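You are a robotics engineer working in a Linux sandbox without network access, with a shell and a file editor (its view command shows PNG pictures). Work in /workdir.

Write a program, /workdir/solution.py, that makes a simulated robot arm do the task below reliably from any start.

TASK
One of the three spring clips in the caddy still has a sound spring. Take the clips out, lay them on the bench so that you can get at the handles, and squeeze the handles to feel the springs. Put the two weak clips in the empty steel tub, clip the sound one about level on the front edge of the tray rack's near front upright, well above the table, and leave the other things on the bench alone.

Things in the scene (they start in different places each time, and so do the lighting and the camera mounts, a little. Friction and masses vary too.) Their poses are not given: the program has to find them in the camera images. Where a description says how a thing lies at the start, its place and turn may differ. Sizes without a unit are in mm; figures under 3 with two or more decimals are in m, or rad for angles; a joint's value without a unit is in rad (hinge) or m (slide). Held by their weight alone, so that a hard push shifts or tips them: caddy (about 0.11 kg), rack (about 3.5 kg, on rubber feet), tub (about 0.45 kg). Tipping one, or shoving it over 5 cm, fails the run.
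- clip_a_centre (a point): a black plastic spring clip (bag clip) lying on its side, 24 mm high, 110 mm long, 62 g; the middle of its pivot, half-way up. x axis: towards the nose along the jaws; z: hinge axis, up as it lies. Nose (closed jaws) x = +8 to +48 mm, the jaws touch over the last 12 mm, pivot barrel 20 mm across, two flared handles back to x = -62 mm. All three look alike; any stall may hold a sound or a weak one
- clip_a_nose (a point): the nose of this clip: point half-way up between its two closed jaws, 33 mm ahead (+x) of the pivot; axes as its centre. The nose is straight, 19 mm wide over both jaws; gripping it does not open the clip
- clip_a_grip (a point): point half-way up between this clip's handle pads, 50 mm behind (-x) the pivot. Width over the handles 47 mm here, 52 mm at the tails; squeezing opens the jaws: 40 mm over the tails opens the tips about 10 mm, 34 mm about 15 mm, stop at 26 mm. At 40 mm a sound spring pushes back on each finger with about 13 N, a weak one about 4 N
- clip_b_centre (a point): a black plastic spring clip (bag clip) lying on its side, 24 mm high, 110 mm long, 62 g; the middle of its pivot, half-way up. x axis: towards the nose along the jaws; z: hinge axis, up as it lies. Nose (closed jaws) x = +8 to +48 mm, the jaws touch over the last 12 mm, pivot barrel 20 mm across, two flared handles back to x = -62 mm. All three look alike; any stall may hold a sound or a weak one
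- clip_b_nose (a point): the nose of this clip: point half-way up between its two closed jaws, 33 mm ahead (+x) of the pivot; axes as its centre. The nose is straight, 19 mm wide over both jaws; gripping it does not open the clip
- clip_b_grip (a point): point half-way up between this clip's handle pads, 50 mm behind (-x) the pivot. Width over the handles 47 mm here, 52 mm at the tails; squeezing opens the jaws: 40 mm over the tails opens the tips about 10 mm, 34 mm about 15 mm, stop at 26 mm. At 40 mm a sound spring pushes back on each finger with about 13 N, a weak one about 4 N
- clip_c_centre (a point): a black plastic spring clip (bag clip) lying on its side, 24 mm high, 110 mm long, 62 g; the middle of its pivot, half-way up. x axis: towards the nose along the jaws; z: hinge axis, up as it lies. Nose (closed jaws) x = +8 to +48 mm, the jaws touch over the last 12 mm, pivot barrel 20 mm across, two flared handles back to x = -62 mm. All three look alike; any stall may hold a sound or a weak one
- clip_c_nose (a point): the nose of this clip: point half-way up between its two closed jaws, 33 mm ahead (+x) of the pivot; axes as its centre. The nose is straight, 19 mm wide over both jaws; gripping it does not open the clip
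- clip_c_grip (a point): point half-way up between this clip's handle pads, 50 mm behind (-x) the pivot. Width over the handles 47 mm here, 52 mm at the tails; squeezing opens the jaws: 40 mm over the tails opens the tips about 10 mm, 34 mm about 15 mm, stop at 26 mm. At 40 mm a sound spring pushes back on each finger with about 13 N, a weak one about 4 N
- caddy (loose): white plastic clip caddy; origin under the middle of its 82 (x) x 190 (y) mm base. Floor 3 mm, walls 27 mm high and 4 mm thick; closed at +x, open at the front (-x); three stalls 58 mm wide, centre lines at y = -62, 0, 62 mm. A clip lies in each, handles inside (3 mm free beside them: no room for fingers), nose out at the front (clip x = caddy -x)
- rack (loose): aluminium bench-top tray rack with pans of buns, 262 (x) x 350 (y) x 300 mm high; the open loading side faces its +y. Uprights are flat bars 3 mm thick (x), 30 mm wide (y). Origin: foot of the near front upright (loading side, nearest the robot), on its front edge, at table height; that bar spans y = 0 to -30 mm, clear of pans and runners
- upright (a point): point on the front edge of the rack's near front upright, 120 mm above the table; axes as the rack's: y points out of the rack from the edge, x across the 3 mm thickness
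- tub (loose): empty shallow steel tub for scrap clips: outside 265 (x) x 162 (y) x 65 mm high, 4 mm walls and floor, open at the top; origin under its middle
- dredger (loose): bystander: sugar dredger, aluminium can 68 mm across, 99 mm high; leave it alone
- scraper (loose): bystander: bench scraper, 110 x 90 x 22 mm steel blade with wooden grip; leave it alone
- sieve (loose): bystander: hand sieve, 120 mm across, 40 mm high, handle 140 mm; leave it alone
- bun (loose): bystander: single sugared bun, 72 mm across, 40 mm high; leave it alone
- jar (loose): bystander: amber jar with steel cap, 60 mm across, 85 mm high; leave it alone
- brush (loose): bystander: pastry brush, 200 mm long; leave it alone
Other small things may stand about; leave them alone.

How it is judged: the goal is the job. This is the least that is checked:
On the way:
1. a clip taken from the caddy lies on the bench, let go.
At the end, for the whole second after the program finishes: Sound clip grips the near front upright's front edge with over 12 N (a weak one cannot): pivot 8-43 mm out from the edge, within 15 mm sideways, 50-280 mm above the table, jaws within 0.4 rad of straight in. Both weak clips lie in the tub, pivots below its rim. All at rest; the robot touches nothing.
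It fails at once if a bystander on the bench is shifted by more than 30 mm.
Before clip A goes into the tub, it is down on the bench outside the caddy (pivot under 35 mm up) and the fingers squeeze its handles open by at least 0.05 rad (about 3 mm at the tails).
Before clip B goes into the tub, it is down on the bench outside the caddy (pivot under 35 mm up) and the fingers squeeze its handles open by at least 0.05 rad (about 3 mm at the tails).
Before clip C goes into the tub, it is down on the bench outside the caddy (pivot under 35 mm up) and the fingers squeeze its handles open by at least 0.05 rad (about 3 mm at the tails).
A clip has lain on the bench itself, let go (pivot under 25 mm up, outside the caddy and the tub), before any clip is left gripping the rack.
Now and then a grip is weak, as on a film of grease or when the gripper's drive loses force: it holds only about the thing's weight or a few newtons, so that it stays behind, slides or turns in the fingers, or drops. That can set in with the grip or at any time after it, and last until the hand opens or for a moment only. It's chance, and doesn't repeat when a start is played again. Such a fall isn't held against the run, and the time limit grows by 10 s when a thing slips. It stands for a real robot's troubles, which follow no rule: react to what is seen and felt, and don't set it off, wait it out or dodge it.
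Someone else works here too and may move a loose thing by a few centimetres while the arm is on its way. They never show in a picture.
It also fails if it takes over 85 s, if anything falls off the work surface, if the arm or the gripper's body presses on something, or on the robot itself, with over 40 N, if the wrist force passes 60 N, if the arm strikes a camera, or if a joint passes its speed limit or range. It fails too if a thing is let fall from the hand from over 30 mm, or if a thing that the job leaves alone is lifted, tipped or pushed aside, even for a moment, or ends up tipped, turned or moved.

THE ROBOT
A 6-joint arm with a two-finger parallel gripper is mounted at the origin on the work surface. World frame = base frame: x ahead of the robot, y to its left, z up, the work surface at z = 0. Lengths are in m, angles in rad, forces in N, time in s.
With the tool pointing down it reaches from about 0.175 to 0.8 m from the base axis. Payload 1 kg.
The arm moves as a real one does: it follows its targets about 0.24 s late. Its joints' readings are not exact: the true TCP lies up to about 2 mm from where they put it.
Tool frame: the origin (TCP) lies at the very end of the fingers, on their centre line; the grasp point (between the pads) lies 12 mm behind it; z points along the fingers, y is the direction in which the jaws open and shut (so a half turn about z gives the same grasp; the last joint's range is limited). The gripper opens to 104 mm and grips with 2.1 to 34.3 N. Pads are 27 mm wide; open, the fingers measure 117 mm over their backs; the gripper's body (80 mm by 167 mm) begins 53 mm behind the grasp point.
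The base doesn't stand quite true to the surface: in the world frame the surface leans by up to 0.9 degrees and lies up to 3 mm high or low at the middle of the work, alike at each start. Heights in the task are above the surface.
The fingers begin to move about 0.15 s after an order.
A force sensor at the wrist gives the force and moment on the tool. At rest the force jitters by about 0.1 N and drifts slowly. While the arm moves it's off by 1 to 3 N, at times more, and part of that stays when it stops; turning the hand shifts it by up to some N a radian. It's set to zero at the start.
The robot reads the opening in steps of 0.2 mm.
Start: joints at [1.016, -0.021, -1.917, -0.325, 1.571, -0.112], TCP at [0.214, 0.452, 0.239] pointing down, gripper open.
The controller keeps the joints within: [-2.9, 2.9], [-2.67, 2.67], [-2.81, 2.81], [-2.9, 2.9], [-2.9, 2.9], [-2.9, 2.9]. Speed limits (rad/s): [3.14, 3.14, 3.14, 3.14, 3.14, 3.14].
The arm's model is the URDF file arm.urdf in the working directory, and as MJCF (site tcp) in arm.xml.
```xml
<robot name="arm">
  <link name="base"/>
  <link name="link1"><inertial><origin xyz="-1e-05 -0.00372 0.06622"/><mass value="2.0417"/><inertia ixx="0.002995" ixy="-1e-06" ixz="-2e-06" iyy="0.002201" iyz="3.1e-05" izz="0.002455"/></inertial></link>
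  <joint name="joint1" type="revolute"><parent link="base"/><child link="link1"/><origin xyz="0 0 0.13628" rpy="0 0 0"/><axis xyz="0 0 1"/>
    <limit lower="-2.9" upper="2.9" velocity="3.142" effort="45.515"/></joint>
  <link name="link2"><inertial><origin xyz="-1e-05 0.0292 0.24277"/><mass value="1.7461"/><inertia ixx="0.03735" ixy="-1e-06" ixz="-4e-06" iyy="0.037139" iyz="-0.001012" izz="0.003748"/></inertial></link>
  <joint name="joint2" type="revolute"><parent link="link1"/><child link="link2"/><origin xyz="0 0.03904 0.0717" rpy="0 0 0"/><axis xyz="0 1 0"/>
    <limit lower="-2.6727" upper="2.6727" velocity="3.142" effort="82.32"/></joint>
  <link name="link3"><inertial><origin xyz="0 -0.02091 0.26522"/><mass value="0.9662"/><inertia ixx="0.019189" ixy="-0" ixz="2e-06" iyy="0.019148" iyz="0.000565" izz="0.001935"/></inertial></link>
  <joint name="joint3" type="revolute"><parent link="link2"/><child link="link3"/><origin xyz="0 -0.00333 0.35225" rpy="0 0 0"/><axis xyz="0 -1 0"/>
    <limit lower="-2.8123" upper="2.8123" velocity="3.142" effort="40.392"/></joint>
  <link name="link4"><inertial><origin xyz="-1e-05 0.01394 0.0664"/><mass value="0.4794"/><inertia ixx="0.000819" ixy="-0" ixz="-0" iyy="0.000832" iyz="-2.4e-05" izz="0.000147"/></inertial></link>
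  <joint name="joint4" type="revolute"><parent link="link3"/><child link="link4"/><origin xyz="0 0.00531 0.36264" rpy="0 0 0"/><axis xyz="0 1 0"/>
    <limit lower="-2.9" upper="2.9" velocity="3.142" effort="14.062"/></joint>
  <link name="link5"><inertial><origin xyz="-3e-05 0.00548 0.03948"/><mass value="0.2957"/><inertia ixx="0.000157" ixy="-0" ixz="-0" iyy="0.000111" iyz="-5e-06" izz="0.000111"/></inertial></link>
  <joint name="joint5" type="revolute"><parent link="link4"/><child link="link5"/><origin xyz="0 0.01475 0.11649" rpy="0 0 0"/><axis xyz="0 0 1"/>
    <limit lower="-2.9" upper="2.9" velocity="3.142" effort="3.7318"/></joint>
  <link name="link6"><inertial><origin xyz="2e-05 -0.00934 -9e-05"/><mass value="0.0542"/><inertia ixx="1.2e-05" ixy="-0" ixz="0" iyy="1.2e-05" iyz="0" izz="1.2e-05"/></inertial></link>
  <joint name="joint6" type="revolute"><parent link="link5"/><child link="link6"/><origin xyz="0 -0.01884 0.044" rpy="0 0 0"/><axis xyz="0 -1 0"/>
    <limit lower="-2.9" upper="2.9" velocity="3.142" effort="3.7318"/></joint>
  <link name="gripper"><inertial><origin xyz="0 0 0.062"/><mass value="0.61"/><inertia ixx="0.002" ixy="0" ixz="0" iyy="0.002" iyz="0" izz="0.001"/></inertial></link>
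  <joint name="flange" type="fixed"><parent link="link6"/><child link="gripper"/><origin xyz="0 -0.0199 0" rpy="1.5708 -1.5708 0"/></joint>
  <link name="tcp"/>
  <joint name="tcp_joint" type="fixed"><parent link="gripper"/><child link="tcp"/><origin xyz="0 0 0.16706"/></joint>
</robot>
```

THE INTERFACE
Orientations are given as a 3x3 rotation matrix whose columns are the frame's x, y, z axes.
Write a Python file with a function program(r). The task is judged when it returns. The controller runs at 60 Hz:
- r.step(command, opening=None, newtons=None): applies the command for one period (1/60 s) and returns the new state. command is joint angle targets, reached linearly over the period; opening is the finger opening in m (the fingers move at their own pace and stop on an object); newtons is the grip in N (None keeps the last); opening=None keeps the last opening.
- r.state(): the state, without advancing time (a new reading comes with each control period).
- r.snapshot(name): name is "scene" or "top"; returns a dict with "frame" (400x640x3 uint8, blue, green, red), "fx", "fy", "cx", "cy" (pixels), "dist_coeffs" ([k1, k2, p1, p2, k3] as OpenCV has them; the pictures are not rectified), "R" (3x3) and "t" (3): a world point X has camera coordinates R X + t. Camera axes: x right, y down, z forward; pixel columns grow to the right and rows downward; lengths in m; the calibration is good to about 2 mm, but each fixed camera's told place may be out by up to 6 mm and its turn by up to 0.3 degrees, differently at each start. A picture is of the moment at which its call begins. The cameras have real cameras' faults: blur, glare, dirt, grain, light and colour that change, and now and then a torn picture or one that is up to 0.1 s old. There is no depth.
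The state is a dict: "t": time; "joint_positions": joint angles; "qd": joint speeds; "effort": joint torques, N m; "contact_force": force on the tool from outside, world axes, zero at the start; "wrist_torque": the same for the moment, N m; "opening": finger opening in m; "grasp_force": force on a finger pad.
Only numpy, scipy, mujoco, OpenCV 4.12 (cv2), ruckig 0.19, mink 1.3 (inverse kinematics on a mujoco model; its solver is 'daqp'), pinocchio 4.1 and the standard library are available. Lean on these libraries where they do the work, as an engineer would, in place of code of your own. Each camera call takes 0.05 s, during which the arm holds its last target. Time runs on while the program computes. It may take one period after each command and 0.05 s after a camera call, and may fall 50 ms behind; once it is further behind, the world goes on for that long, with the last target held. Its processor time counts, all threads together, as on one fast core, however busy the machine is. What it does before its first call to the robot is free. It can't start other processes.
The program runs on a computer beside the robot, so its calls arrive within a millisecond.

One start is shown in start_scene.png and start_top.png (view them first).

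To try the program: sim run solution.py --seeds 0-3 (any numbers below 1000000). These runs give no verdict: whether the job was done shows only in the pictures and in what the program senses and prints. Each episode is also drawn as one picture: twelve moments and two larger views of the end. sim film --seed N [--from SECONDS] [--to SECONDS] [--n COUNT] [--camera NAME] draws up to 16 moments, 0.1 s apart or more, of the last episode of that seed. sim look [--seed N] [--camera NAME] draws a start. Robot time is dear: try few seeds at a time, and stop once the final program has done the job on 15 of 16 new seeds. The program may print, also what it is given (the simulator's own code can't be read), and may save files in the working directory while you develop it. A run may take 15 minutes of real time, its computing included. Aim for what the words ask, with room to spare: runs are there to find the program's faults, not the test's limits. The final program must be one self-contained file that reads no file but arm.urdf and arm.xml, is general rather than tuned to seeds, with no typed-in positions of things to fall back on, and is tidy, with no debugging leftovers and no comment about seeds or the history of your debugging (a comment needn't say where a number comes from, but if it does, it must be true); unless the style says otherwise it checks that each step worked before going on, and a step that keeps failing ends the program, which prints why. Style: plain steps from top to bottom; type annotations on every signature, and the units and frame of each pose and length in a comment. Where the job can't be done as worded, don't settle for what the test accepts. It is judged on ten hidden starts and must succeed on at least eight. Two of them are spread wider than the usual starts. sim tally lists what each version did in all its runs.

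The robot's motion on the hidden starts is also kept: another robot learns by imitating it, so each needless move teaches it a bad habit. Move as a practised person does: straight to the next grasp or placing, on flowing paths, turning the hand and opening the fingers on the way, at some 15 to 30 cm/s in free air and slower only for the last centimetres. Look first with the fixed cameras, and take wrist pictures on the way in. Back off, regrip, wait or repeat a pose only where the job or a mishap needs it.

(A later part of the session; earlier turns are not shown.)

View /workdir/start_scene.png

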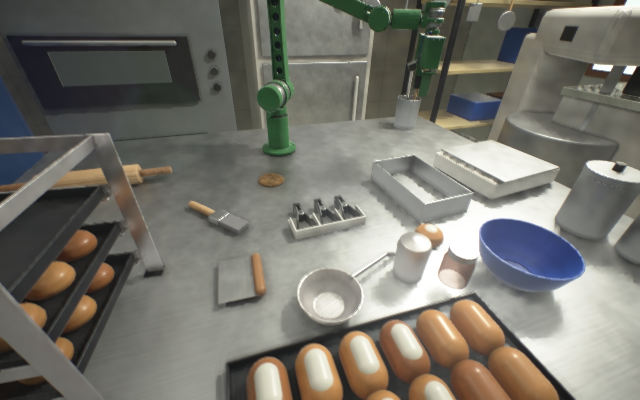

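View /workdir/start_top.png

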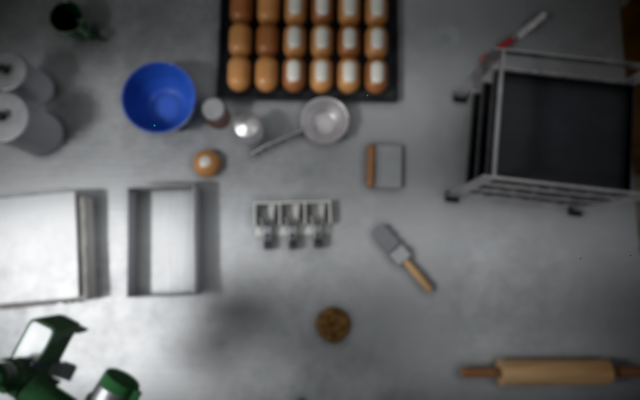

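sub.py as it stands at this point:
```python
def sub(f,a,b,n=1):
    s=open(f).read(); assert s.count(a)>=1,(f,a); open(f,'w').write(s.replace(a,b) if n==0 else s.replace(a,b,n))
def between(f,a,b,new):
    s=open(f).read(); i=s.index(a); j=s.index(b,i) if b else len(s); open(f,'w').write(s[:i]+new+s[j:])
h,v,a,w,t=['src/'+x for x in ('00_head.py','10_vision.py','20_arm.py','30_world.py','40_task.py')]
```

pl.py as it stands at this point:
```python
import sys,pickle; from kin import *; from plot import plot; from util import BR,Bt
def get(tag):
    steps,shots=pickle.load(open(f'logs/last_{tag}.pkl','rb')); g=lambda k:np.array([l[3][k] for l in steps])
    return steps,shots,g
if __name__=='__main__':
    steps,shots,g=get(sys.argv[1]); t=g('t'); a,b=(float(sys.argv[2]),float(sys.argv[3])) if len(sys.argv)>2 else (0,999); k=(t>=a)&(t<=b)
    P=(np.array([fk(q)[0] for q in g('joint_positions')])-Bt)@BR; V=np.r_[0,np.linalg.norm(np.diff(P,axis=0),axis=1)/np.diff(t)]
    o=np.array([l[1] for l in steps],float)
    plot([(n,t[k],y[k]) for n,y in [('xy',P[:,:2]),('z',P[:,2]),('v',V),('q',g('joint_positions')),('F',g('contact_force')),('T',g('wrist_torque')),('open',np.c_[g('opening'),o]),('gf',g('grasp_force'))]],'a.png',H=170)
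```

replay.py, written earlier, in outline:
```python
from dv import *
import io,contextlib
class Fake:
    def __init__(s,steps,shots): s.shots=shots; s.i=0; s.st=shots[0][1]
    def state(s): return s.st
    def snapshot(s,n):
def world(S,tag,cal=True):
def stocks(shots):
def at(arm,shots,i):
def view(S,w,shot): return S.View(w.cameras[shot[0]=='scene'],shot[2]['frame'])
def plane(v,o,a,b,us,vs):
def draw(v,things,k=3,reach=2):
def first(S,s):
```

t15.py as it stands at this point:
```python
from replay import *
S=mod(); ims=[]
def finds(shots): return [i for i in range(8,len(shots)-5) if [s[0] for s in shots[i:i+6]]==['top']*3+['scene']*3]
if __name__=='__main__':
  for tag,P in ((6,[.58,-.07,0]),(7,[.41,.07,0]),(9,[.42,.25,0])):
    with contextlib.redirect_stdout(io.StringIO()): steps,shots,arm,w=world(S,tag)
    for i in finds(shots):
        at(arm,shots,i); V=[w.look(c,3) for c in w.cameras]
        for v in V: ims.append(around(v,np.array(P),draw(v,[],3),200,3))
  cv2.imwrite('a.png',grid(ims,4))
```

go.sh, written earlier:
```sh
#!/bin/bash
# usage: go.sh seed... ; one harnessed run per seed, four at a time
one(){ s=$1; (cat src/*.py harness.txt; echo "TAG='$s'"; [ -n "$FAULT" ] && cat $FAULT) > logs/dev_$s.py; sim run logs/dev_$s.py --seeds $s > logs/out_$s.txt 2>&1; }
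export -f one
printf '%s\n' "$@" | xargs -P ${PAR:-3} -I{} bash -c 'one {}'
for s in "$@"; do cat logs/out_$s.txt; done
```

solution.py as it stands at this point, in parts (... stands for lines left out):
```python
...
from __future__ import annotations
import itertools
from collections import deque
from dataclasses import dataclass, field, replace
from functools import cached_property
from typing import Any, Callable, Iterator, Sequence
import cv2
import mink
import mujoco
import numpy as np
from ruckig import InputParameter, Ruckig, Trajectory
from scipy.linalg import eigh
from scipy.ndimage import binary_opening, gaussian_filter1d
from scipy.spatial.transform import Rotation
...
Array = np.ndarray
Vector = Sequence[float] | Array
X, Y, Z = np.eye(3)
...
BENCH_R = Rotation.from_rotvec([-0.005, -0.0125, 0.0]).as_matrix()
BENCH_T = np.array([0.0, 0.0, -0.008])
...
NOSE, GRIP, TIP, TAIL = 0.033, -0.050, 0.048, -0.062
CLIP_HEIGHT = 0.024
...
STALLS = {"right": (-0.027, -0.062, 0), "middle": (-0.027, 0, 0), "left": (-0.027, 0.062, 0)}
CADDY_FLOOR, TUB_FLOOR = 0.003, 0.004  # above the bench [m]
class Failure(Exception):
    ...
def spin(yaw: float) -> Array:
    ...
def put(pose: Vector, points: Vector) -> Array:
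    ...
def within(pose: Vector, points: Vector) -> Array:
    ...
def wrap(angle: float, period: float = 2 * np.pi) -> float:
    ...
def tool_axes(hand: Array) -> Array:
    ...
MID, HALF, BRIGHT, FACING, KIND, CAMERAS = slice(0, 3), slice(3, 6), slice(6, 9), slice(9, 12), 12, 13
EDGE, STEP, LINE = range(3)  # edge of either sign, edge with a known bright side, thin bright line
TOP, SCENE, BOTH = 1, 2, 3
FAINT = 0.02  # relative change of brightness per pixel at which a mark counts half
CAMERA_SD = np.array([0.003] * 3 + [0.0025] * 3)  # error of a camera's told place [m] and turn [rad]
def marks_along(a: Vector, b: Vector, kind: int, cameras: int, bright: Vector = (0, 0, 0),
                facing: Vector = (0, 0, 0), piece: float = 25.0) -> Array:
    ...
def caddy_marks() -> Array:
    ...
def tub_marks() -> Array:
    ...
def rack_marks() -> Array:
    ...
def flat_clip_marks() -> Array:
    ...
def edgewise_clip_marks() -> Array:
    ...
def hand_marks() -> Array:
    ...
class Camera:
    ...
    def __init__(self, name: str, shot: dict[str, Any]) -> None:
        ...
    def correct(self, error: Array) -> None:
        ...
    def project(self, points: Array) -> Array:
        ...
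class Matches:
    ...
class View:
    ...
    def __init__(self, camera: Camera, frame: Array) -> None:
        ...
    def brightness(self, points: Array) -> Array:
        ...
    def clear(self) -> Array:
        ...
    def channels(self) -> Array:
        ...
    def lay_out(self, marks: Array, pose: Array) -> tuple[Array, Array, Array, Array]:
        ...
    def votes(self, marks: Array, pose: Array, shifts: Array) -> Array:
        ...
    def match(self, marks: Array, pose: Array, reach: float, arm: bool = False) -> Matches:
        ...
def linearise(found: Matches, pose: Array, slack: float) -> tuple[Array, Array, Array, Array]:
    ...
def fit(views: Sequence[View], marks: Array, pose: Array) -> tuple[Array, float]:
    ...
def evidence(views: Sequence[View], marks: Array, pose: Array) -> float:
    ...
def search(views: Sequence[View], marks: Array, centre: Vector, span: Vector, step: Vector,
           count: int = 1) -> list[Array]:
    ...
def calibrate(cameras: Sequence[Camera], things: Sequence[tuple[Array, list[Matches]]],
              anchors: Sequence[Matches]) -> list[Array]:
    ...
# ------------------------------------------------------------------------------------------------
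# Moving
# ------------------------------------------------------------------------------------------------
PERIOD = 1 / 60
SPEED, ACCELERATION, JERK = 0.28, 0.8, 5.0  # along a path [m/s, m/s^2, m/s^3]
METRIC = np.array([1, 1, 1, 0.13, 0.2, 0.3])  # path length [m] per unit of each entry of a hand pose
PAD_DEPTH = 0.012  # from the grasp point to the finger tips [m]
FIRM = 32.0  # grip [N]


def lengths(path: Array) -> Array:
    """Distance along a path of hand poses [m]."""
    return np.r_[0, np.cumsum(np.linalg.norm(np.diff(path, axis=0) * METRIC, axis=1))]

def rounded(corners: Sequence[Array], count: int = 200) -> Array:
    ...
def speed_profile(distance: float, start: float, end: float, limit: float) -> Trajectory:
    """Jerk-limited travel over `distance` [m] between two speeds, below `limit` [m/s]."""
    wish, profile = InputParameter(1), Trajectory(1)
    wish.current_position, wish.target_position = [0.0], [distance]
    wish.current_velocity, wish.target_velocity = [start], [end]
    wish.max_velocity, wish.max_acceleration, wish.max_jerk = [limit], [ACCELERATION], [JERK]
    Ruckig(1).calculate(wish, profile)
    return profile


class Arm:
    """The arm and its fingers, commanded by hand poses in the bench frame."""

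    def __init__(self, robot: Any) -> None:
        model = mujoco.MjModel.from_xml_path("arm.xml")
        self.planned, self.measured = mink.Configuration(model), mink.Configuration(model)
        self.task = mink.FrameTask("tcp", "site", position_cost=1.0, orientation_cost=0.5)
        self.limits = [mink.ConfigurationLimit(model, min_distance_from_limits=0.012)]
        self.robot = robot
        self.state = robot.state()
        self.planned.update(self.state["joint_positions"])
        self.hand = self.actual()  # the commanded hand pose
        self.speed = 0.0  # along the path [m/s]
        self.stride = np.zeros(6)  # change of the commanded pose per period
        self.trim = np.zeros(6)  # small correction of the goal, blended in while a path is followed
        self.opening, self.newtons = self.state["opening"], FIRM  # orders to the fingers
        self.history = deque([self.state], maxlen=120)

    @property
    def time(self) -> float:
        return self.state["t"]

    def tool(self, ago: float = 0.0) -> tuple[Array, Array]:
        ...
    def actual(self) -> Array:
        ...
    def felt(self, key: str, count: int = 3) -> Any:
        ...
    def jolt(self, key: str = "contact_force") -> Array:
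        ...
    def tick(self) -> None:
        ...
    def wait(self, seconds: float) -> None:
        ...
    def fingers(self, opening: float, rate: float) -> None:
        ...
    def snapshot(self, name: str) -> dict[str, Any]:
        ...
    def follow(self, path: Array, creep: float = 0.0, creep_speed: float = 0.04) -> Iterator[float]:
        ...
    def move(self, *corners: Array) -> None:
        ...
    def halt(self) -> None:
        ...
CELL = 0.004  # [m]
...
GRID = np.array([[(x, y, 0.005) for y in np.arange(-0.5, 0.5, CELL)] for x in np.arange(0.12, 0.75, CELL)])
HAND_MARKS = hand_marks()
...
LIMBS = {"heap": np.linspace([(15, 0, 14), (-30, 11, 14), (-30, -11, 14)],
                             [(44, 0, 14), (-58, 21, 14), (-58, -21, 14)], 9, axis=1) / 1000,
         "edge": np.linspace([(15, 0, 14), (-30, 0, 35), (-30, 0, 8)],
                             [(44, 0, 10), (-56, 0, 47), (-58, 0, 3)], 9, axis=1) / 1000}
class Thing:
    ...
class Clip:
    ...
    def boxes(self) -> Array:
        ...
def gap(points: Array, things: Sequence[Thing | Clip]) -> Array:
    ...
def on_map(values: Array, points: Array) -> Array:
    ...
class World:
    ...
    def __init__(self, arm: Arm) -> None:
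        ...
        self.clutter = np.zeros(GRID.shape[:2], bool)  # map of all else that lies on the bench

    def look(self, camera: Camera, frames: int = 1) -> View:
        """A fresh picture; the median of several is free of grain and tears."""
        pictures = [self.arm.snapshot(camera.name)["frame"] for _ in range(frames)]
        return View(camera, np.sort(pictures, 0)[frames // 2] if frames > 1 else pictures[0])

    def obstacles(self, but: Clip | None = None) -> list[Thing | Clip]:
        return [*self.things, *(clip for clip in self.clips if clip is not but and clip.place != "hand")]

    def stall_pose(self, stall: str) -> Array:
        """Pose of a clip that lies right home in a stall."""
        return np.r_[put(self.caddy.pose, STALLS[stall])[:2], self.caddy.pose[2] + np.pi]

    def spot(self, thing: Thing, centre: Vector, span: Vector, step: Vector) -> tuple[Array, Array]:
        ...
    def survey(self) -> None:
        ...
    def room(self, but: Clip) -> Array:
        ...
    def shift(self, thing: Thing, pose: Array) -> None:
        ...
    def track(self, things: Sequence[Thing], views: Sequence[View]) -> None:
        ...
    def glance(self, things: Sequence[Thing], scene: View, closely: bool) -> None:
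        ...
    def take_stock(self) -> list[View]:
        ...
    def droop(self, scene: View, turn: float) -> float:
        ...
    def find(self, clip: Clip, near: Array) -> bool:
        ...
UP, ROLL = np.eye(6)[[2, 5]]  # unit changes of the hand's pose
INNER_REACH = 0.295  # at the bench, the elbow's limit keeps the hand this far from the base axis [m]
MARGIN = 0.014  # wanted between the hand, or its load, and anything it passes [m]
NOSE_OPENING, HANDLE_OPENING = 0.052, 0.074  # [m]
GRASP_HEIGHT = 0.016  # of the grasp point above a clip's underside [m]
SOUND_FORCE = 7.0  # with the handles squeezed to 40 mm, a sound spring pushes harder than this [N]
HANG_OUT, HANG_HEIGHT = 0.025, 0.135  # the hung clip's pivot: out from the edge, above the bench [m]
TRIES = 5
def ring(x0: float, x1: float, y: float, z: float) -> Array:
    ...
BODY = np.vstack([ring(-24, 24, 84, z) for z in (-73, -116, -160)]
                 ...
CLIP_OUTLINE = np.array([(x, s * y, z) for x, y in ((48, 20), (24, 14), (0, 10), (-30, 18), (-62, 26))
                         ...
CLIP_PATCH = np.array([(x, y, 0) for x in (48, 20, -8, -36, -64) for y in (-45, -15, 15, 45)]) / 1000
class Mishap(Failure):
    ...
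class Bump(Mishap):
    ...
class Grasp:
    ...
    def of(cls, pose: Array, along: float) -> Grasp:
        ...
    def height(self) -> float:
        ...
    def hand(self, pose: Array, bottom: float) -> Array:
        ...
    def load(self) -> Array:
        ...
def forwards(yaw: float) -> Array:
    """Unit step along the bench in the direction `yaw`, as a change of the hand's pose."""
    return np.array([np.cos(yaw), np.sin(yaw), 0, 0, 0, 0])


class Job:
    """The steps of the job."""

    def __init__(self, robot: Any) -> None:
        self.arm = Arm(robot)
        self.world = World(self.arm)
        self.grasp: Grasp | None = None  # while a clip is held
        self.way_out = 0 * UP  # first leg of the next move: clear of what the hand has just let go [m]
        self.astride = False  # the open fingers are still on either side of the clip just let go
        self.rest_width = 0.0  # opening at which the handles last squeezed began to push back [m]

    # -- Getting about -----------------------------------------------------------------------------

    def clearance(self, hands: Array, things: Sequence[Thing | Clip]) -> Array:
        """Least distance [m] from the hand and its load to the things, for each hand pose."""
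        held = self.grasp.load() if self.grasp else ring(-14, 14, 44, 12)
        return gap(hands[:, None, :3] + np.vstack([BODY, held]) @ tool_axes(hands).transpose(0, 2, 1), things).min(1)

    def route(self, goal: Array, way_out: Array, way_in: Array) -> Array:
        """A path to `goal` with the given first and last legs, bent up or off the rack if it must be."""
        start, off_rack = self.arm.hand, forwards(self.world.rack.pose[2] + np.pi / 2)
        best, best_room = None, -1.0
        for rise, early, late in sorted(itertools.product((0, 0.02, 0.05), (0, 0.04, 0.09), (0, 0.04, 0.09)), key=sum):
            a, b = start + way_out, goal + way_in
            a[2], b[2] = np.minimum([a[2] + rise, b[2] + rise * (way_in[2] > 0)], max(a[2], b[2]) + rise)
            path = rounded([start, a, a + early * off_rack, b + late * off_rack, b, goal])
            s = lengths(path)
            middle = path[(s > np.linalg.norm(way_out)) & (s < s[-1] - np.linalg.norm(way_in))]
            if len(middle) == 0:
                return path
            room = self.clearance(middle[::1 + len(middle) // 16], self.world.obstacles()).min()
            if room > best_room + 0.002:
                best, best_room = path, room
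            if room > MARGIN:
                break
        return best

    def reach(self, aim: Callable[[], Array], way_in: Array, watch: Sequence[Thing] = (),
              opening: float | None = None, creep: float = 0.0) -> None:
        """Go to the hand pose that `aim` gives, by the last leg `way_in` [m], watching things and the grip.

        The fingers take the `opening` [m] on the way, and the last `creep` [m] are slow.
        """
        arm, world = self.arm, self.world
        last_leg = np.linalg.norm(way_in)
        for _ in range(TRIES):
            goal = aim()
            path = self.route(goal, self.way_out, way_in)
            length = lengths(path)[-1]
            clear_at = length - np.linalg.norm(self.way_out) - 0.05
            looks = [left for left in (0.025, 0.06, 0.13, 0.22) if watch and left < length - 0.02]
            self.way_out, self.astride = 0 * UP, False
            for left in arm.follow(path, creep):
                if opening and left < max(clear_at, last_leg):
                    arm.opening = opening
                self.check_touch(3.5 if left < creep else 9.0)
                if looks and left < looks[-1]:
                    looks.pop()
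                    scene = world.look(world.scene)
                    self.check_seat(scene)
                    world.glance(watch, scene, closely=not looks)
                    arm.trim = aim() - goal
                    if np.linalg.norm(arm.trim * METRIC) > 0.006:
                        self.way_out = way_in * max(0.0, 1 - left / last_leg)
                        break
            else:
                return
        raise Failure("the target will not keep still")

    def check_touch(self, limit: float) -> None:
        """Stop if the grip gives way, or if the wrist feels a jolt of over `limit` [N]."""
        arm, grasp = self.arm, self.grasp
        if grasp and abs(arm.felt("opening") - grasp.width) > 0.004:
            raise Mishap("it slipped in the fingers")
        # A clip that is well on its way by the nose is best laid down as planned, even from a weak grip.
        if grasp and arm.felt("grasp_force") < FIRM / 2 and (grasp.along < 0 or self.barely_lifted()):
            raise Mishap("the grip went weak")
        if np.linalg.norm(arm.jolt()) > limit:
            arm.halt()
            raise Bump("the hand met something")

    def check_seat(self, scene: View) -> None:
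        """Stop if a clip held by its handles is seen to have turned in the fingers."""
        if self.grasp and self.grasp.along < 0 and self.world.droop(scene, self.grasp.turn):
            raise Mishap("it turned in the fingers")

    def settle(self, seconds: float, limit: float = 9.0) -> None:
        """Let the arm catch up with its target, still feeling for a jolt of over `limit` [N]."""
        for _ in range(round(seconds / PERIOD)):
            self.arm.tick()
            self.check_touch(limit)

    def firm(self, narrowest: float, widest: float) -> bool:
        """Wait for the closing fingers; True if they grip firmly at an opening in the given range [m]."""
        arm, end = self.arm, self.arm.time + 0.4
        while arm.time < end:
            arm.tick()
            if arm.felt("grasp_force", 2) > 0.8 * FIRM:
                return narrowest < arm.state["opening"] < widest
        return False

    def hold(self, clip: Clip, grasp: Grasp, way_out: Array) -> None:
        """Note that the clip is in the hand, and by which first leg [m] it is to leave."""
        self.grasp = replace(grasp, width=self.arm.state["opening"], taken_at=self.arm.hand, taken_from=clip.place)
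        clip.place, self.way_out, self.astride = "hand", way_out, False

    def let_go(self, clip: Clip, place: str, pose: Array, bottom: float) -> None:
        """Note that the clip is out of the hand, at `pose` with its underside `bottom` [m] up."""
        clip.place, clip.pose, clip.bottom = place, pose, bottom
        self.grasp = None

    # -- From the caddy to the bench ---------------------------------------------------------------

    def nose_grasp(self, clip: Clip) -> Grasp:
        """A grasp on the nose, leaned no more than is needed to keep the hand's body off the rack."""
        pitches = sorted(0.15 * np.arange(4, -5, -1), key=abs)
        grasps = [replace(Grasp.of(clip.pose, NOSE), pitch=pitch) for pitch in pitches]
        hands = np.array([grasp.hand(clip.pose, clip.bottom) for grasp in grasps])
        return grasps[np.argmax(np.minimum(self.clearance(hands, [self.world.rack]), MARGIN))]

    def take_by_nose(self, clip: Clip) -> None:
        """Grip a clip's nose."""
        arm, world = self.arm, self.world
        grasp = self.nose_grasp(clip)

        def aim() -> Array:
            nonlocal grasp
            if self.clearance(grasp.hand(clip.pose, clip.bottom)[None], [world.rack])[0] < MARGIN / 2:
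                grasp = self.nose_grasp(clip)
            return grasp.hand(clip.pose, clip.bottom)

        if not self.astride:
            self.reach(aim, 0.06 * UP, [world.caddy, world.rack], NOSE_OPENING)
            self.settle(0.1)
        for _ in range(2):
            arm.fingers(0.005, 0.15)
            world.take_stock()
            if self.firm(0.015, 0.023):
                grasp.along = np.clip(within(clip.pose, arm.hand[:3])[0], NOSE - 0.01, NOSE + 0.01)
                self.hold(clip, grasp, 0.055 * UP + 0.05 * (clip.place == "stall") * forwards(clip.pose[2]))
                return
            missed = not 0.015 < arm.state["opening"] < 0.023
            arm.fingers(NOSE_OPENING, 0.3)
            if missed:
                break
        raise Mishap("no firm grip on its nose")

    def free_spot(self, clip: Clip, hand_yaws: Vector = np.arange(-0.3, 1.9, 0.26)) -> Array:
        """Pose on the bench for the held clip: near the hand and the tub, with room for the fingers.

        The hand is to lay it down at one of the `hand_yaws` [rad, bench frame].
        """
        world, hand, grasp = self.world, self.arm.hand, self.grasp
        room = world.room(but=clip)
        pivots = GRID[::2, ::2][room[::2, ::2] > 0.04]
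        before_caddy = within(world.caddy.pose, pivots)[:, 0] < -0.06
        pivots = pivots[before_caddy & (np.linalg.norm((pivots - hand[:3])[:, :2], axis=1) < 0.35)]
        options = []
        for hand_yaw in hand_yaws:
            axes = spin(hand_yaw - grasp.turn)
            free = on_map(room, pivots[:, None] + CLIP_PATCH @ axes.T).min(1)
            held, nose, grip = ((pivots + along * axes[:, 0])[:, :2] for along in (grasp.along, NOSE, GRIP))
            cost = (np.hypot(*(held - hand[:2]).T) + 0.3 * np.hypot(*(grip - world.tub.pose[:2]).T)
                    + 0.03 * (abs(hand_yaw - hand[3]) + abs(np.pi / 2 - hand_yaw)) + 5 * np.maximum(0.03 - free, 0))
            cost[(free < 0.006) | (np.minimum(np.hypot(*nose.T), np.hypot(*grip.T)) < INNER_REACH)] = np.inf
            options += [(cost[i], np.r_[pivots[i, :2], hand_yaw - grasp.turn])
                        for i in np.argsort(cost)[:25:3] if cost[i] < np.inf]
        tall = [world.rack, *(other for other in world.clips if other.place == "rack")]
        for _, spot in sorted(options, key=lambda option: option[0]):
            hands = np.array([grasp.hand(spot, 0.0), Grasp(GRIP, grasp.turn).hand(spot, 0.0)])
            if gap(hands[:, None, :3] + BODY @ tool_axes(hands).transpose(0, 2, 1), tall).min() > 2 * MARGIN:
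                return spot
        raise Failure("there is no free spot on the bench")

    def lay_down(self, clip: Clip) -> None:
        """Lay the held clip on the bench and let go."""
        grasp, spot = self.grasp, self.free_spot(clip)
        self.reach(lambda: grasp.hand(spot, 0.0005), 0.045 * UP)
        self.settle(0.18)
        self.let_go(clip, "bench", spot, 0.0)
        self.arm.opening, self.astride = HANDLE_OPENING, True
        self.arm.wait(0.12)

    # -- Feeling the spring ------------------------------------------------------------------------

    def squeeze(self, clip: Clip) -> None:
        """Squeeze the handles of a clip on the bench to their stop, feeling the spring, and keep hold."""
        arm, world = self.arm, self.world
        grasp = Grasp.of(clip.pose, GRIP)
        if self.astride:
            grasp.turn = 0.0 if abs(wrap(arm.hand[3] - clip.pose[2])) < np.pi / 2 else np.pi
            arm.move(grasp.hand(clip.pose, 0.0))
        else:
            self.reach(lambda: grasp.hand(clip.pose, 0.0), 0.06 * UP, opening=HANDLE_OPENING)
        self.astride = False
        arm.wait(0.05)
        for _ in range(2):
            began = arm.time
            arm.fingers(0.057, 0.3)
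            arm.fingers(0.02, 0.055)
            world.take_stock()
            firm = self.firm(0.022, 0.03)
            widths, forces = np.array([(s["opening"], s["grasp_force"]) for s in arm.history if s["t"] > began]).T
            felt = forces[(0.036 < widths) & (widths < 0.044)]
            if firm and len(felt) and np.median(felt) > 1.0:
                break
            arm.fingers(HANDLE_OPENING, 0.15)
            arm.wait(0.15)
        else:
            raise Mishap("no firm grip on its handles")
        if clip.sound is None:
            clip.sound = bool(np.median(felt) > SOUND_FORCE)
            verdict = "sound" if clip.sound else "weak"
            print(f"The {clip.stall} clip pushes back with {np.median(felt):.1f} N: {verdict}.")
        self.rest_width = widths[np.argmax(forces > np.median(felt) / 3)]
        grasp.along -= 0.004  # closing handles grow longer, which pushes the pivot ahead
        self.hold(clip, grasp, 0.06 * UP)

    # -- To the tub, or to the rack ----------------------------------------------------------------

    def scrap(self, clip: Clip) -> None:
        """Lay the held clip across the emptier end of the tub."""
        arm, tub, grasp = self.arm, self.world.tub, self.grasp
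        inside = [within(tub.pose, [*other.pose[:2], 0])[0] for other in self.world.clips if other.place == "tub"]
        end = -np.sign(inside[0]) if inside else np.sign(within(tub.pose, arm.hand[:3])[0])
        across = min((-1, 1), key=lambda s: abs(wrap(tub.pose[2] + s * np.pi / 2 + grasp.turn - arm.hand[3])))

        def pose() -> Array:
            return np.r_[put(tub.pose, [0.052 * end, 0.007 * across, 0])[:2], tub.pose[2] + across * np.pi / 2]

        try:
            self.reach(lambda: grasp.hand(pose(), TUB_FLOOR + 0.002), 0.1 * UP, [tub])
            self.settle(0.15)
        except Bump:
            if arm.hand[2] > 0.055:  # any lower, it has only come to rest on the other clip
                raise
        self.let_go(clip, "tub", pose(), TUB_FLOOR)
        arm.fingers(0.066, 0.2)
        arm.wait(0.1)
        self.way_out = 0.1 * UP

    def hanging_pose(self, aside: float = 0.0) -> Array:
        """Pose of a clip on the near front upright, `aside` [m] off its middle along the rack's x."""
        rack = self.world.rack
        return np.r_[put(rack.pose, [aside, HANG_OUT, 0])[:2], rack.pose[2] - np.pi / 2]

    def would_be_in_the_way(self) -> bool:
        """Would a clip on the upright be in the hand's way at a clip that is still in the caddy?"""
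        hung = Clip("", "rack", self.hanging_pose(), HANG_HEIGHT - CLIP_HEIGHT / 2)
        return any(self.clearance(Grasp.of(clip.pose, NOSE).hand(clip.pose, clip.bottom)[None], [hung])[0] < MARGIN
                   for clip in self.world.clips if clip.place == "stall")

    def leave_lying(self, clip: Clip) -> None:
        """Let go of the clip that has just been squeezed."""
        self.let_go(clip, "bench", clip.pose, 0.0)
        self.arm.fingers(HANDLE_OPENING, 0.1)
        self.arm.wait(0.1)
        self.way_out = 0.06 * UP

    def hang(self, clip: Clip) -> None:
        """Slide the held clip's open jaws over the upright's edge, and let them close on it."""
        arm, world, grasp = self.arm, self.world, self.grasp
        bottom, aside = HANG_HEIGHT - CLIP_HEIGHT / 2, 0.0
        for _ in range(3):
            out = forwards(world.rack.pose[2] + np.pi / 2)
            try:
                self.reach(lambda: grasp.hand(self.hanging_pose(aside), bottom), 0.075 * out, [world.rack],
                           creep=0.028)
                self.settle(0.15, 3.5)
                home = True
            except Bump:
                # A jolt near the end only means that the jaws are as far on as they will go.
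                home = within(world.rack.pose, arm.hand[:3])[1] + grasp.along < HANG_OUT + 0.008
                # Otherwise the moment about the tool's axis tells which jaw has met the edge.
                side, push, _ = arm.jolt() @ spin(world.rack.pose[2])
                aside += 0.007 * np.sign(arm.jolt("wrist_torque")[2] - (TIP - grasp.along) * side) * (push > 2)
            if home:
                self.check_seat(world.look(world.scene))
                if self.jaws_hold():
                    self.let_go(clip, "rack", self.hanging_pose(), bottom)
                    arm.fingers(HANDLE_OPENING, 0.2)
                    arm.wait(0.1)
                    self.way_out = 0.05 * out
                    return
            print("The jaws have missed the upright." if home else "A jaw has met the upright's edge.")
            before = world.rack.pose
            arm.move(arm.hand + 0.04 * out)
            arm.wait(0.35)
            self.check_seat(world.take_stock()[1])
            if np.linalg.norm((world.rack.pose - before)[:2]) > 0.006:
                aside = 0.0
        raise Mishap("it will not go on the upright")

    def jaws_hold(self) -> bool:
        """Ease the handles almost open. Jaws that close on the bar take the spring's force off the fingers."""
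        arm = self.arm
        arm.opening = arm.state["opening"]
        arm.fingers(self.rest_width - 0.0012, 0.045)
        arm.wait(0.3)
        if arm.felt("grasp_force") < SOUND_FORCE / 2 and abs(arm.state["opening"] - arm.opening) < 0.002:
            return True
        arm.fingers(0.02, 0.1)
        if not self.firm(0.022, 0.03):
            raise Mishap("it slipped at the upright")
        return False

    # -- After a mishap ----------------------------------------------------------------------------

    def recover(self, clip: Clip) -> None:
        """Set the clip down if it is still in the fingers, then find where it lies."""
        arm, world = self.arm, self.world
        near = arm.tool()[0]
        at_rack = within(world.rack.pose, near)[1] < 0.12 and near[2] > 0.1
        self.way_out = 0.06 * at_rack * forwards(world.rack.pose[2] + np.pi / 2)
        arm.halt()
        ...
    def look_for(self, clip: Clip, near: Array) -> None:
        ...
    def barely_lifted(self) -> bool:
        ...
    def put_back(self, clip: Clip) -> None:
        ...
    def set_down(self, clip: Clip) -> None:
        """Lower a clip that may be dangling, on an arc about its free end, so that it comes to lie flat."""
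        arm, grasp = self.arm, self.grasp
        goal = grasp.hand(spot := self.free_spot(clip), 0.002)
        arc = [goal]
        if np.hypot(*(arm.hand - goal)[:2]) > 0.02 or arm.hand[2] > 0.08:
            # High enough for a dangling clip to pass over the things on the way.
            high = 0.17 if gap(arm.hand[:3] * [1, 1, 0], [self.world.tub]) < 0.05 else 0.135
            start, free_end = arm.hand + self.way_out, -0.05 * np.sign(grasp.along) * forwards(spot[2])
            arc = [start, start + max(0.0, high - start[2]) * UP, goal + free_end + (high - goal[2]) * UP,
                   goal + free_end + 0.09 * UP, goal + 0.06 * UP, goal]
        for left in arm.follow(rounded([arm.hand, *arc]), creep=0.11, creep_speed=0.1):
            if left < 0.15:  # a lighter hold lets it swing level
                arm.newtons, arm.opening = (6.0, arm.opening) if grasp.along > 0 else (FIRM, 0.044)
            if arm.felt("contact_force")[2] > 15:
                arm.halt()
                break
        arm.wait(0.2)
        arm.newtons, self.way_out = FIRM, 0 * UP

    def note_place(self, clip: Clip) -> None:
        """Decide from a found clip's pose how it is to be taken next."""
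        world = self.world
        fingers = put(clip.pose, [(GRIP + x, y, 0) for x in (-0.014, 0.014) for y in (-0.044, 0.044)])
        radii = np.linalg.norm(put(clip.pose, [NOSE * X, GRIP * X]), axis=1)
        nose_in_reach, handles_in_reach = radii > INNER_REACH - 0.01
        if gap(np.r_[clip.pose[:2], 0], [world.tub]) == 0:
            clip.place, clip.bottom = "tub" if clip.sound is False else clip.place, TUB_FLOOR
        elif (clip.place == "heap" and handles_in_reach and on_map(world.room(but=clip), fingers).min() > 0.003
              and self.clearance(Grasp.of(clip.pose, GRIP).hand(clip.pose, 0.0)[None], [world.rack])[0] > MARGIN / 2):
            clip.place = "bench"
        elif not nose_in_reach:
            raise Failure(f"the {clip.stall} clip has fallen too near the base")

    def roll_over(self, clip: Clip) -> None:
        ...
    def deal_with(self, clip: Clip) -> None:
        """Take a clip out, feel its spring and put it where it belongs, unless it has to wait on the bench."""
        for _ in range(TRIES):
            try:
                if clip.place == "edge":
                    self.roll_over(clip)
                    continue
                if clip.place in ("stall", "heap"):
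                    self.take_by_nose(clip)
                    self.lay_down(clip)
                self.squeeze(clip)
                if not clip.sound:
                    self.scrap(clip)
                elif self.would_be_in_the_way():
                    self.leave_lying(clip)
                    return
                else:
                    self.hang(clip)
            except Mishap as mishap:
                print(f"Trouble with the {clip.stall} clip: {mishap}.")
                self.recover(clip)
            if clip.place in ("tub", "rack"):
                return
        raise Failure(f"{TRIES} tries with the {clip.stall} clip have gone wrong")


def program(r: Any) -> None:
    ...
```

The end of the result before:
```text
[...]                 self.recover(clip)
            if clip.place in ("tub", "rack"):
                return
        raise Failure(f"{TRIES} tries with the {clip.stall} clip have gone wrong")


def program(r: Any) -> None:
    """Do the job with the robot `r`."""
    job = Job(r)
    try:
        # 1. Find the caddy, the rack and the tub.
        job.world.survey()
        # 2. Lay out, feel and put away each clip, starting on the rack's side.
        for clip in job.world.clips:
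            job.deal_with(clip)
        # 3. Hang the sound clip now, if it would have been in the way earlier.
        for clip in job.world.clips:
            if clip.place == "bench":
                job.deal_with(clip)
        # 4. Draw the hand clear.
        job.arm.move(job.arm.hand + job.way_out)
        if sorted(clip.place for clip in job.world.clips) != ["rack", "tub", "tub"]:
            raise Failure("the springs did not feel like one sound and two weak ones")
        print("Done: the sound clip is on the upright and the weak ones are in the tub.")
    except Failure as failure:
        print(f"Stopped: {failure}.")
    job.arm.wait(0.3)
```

```bash
cd /workdir && python - <<'E'
from sub import *
sub(t,'''                raise
        self.let_go(clip, "tub", pose(), TUB_FLOOR)''','''                raise
        except Mishap as mishap:
            goal = grasp.hand(pose(), TUB_FLOOR + 0.002)
            if np.linalg.norm((arm.actual() - goal)[:2]) > 0.03:
                raise
            print(f"Trouble with the {clip.stall} clip: {mishap}, but it is over the tub already.")
            self.lower([goal])
        self.let_go(clip, "tub", pose(), TUB_FLOOR)''')
between(t,"        for left in arm.follow(rounded([arm.hand, *arc])","    def note_place",'''        self.lower(arc)

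    def lower(self, corners: Sequence[Array]) -> None:
        """Take a clip that may be dangling down through some hand poses, until it bears on something."""
        arm = self.arm
        for left in arm.follow(rounded([arm.hand, *corners]), creep=0.11, creep_speed=0.1):
            if left < 0.15:  # a lighter hold lets it swing level
                arm.newtons, arm.opening = (6.0, arm.opening) if self.grasp.along > 0 else (FIRM, 0.044)
            if arm.felt("contact_force")[2] > 15:
                arm.halt()
                break
        arm.wait(0.2)
        arm.newtons, self.way_out = FIRM, 0 * UP

''')
sub(t,'''        grasp.along -= 0.004  # closing handles grow longer, which pushes the pivot ahead
''','''        # Pads that sit short of the tails meet the flared handles later; closing pushes the pivot 4 mm ahead.
        grasp.along += np.clip(2.4 * (0.05 - self.rest_width), 0.0, 0.015) - 0.004
''')
sub(t,'''                home = within(world.rack.pose, arm.hand[:3])[1] + grasp.along < HANG_OUT + 0.008
''','''                home = self.pivot_out() < HANG_OUT + 0.008
''')
sub(t,'''            if home:
                self.check_seat''','''            except Mishap as mishap:
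                arm.halt()
                if self.pivot_out() > TIP - 0.005:
                    raise
                print(f"Trouble with the {clip.stall} clip: {mishap}, with its jaws over the upright.")
                self.grip_afresh()
                continue
            if home:
                self.check_seat''')
sub(t,'''        if not self.firm(0.022, 0.03):
            raise Mishap("it slipped at the upright")
        return False
''','''        if not self.firm(0.022, 0.03):
            self.grip_afresh()
        return False

    def grip_afresh(self) -> None:
        """Open the fingers and squeeze again. A grip that gives way at the upright lets the jaws shut on it."""
        self.arm.fingers(HANDLE_OPENING, 0.2)
        self.arm.wait(0.2)
        self.arm.fingers(0.02, 0.1)
        if not self.firm(0.022, 0.03):
            raise Mishap("it fell at the upright")
        self.grasp.width = self.arm.state["opening"]
''')
sub(t,'''    def would_be_in_the_way''','''    def pivot_out(self) -> float:
        """How far out from the upright's edge the held clip's pivot is [m], along the rack's y."""
        return within(self.world.rack.pose, self.arm.hand[:3])[1] + self.grasp.along

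    def would_be_in_the_way''')
sub(t,'''"The jaws have missed the upright." if home''','''"The jaws have not closed on the upright." if home''')
sub(t,'''        def aim() -> Array:
            nonlocal''','''        def aim() -> Array:
            """Hand pose for the grasp, which is chosen anew if the rack has come too near."""
            nonlocal''')
sub(t,'''        def pose() -> Array:
''','''        def pose() -> Array:
            """Pose of the clip in the tub, wherever that now stands."""
''')
sub(w,'''list[Thing | Clip]:
''','''list[Thing | Clip]:
        """All that the hand must keep clear of, leaving out one clip."""
''')
sub(a,'''    def time(self) -> float:
''','''    def time(self) -> float:
        """Of the last reading [s]."""
''')
sub(t,'''        goal = grasp.hand(spot := self.free_spot(clip), 0.002)
''','''        spot = self.free_spot(clip)
        goal = grasp.hand(spot, 0.002)
''')
E
echo "FAULTS={2:(1.9,'weak',9),4:(2.45,'weak',9)}" > faults/22;  echo "FAULTS={2:(3.05,'weak',9),4:(2.1,'drop',9),5:(0.7,'weak',0.3)}" > faults/7
FAULT=1 PAR=4 ./go.sh 22 7 | grep -v -e calib -e 'spot [ctr]' -e 'search tub'
```

```text
seed 22: ran (28.65 s, 1.1 s of it while the program computed)
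  peaks (forces smoothed over 0.04 s; joint_speed as a share of its limit): {'wrist_N': 1.63, 'joint_speed': 0.65}
  printed:
    survey 0.7167 [([0.513, -0.021, -0.148], [0.71, 0.49]), ([0.382, 0.348, -0.104], [0.26, 0.55]), ([0.506, -0.323, 0.03], [0.62, 0.45])]
      t=4.13 track tub [ 2.4 -2.1 -2.2] q 0.37/0.41
    t=4.22 nose pitch 0.0 along 0.0360 w 0.0182
      spot [ 0.36   0.012 -1.622] 0.031
    The right clip pushes back with 2.6 N: weak.
    t=7.95 squeezed rest 0.0513 along -0.0540 w 0.0255
       ### fault (1.9, 'weak', 9) at 9.87
    Trouble with the right clip: it slipped in the fingers, but it is over the tub already.
    t=10.72 tub
    t=13.88 nose pitch 0.0 along 0.0333 w 0.0184
      spot [ 0.368  0.044 -1.622] 0.035
    The middle clip pushes back with 10.7 N: sound.
    t=17.60 squeezed rest 0.0513 along -0.0540 w 0.0258
       ### fault (2.45, 'weak', 9) at 20.05
    Trouble with the middle clip: it slipped in the fingers, with its jaws over the upright.
    Trouble with the middle clip: it fell at the upright.
      t=21.50 [ 0.1 -0.   0.1] 0.02001 0.0
      find [(0.11, 'stall', [0.486, -0.018, 2.993]), (0.11, 'stall', [0.489, -0.019, 2.993]), (0.11, 'stall', [0.48, -0.017, 2.993]), (0.11, 'stall', [0.483, -0.018, 2.993])]
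      find [(0.36, 'heap', [0.502, -0.271, 0.579]), (0.34, 'heap', [0.508, -0.312, -1.403]), (0.23, 'edge', [0.508, -0.311, -1.509]), (0.11, 'stall', [0.486, -0.018, 2.996])]
    Stopped: cannot find the middle clip again.
seed 22 drawn, picture: /workdir/pics/film_61_22.png
1 run
seed 7: ran (32.37 s, 0.42 s of it while the program computed)
  peaks (forces smoothed over 0.04 s; joint_speed as a share of its limit): {'wrist_N': 1.63, 'joint_speed': 0.69}
  printed:
    survey 0.825 [([0.532, 0.044, -0.106], [0.75, 0.65]), ([0.39, 0.324, -0.117], [0.14, 0.65]), ([0.504, -0.356, 0.067], [0.64, 0.46])]
      t=4.09 track tub [ 0.5 -2.1 -1.2] q 0.43/0.40
    t=4.17 nose pitch 0.0 along 0.0344 w 0.0184
      spot [ 0.376  0.06  -1.622] 0.03
    The right clip pushes back with 10.7 N: sound.
    t=7.88 squeezed rest 0.0513 along -0.0540 w 0.0260
    t=10.88 rack
       ### fault (3.05, 'weak', 9) at 10.94
      jaws 0.0501 0.1
    t=14.76 nose pitch 0.0 along 0.0333 w 0.0184
      spot [ 0.376  0.06  -1.622] 0.03
    The middle clip pushes back with 2.6 N: weak.
    t=18.46 squeezed rest 0.0513 along -0.0540 w 0.0253
       ### fault (2.1, 'drop', 9) at 20.56
    t=20.89 tub
    t=23.61 nose pitch 0.0 along 0.0333 w 0.0184
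      spot [ 0.376  0.068 -1.622] 0.029
       ### fault (0.7, 'weak', 0.3) at 24.31
    The left clip pushes back with 2.6 N: weak.
    t=27.36 squeezed rest 0.0513 along -0.0540 w 0.0255
    t=29.77 tub
    Done: the sound clip is on the upright and the weak ones are in the tub.
seed 7 drawn, picture: /workdir/pics/film_62_7.png
1 run
```

```bash
cd /workdir && sim film --seed 22 --from 19.8 --to 22.0 --n 12; python pl.py 22 19 23; python - <<'E'
from replay import *
from t15 import finds
S=mod(); ims=[]
with contextlib.redirect_stdout(io.StringIO()): steps,shots,arm,w=world(S,22)
for i in finds(shots):
    at(arm,shots,i); V=[w.look(c,3) for c in w.cameras]
    for v in V: ims.append(around(v,np.array([.5,-.29,0.03]),draw(v,[],4),200,4))
cv2.imwrite('b.png',grid(ims,4))
E
```

View /workdir/b.png

View /workdir/a.png

```text
picture: /workdir/pics/part_4_22.png
```

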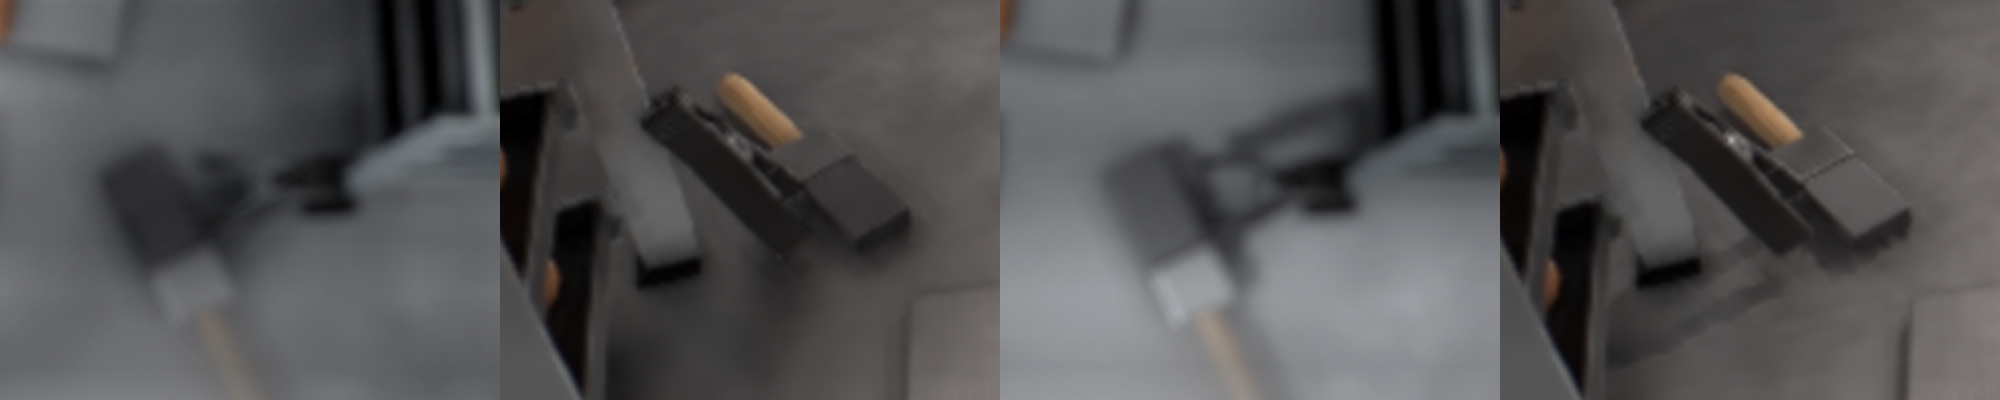

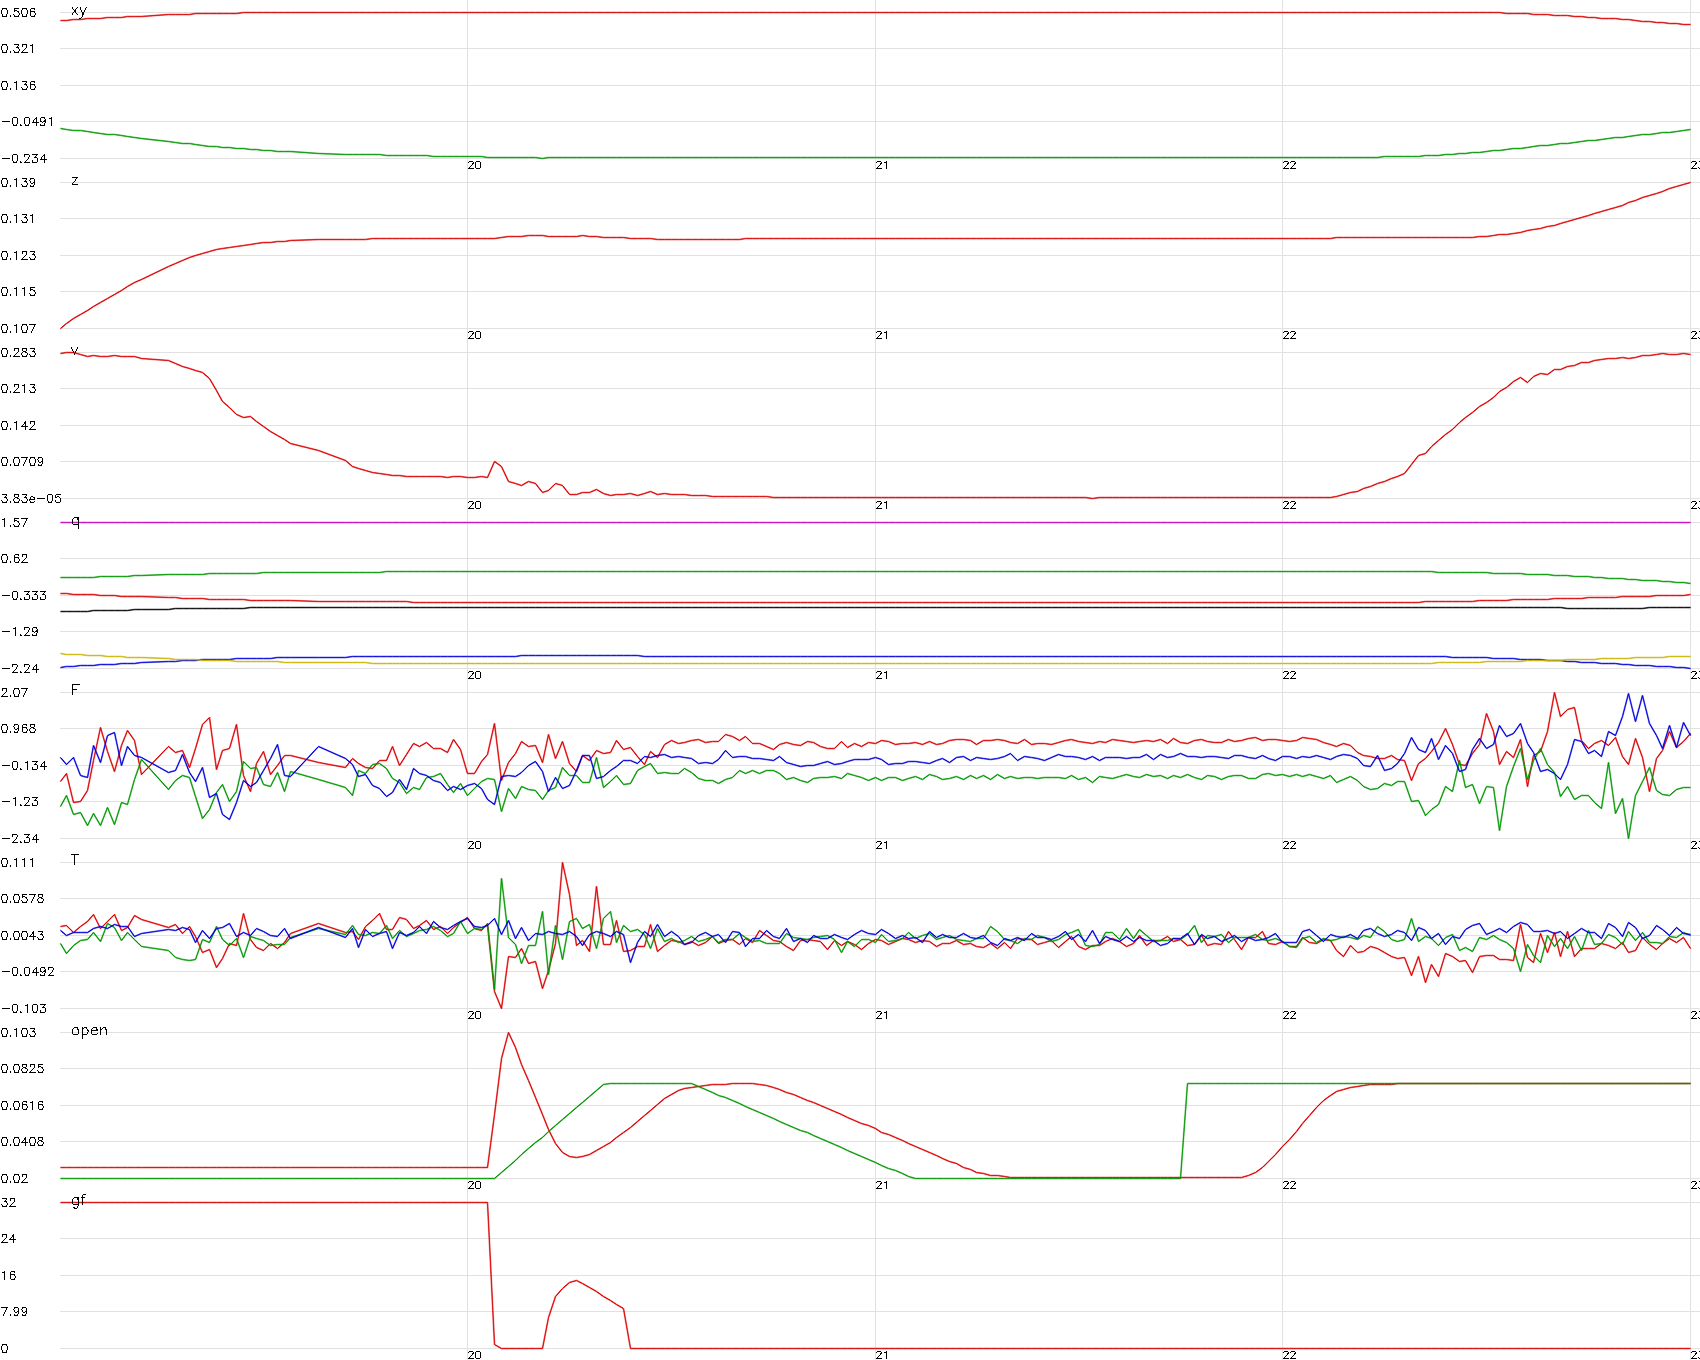

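```bash
cd /workdir && python - <<'E'
from sub import *
between(t,"        self.arm.fingers(HANDLE_OPENING, 0.2)\n        self.arm.wait(0.2)\n        self.arm.fingers(0.02, 0.1)","    # -- After a mishap",'''        arm = self.arm
        arm.opening, arm.newtons = HANDLE_OPENING, SLACK  # so that rebounding fingers cannot open the jaws
        arm.wait(0.45)
        arm.newtons = FIRM
        arm.fingers(0.02, 0.1)
        if not self.firm(0.022, 0.03):
            raise Mishap("it fell at the upright")
        self.grasp.width = arm.state["opening"]

''')
sub(a,"FIRM = 32.0  # grip [N]","FIRM, SLACK = 32.0, 2.1  # grips [N]")
E
FAULT=1 PAR=4 ./go.sh 22 | grep -v -e calib -e 'spot [ctr]' -e 'search tub'
```

```text
seed 22: ran (28.32 s, 0.8 s of it while the program computed)
  peaks (forces smoothed over 0.04 s; joint_speed as a share of its limit): {'wrist_N': 1.64, 'joint_speed': 0.65}
  printed:
    survey 0.6333 [([0.513, -0.021, -0.148], [0.71, 0.49]), ([0.382, 0.348, -0.104], [0.26, 0.55]), ([0.506, -0.323, 0.03], [0.62, 0.45])]
      t=4.05 track tub [ 2.5 -2.2 -3.6] q 0.38/0.41
    t=4.13 nose pitch 0.0 along 0.0361 w 0.0182
      spot [ 0.36   0.012 -1.622] 0.031
    The right clip pushes back with 2.6 N: weak.
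    t=7.87 squeezed rest 0.0513 along -0.0540 w 0.0255
       ### fault (1.9, 'weak', 9) at 9.78
    Trouble with the right clip: it slipped in the fingers, but it is over the tub already.
    t=10.63 tub
    t=13.80 nose pitch 0.0 along 0.0333 w 0.0184
      spot [ 0.368  0.044 -1.622] 0.035
    The middle clip pushes back with 10.7 N: sound.
    t=17.52 squeezed rest 0.0513 along -0.0540 w 0.0258
       ### fault (2.45, 'weak', 9) at 19.97
    Trouble with the middle clip: it slipped in the fingers, with its jaws over the upright.
    Trouble with the middle clip: it fell at the upright.
      t=21.38 [0. 0. 0.] 0.02001 0.0
      find [(0.29, 'edge', [0.599, -0.373, -0.048]), (0.29, 'heap', [0.676, -0.371, -0.177]), (0.12, 'stall', [0.489, -0.018, 2.994]), (0.11, 'stall', [0.486, -0.018, 2.994])]
      find [(0.33, 'heap', [0.528, -0.339, 2.291]), (0.13, 'stall', [0.477, -0.017, 2.994]), (0.13, 'stall', [0.471, -0.016, 2.994]), (0.13, 'stall', [0.48, -0.017, 2.994])]
    Stopped: cannot find the middle clip again.
seed 22 drawn, picture: /workdir/pics/film_63_22.png
1 run
```

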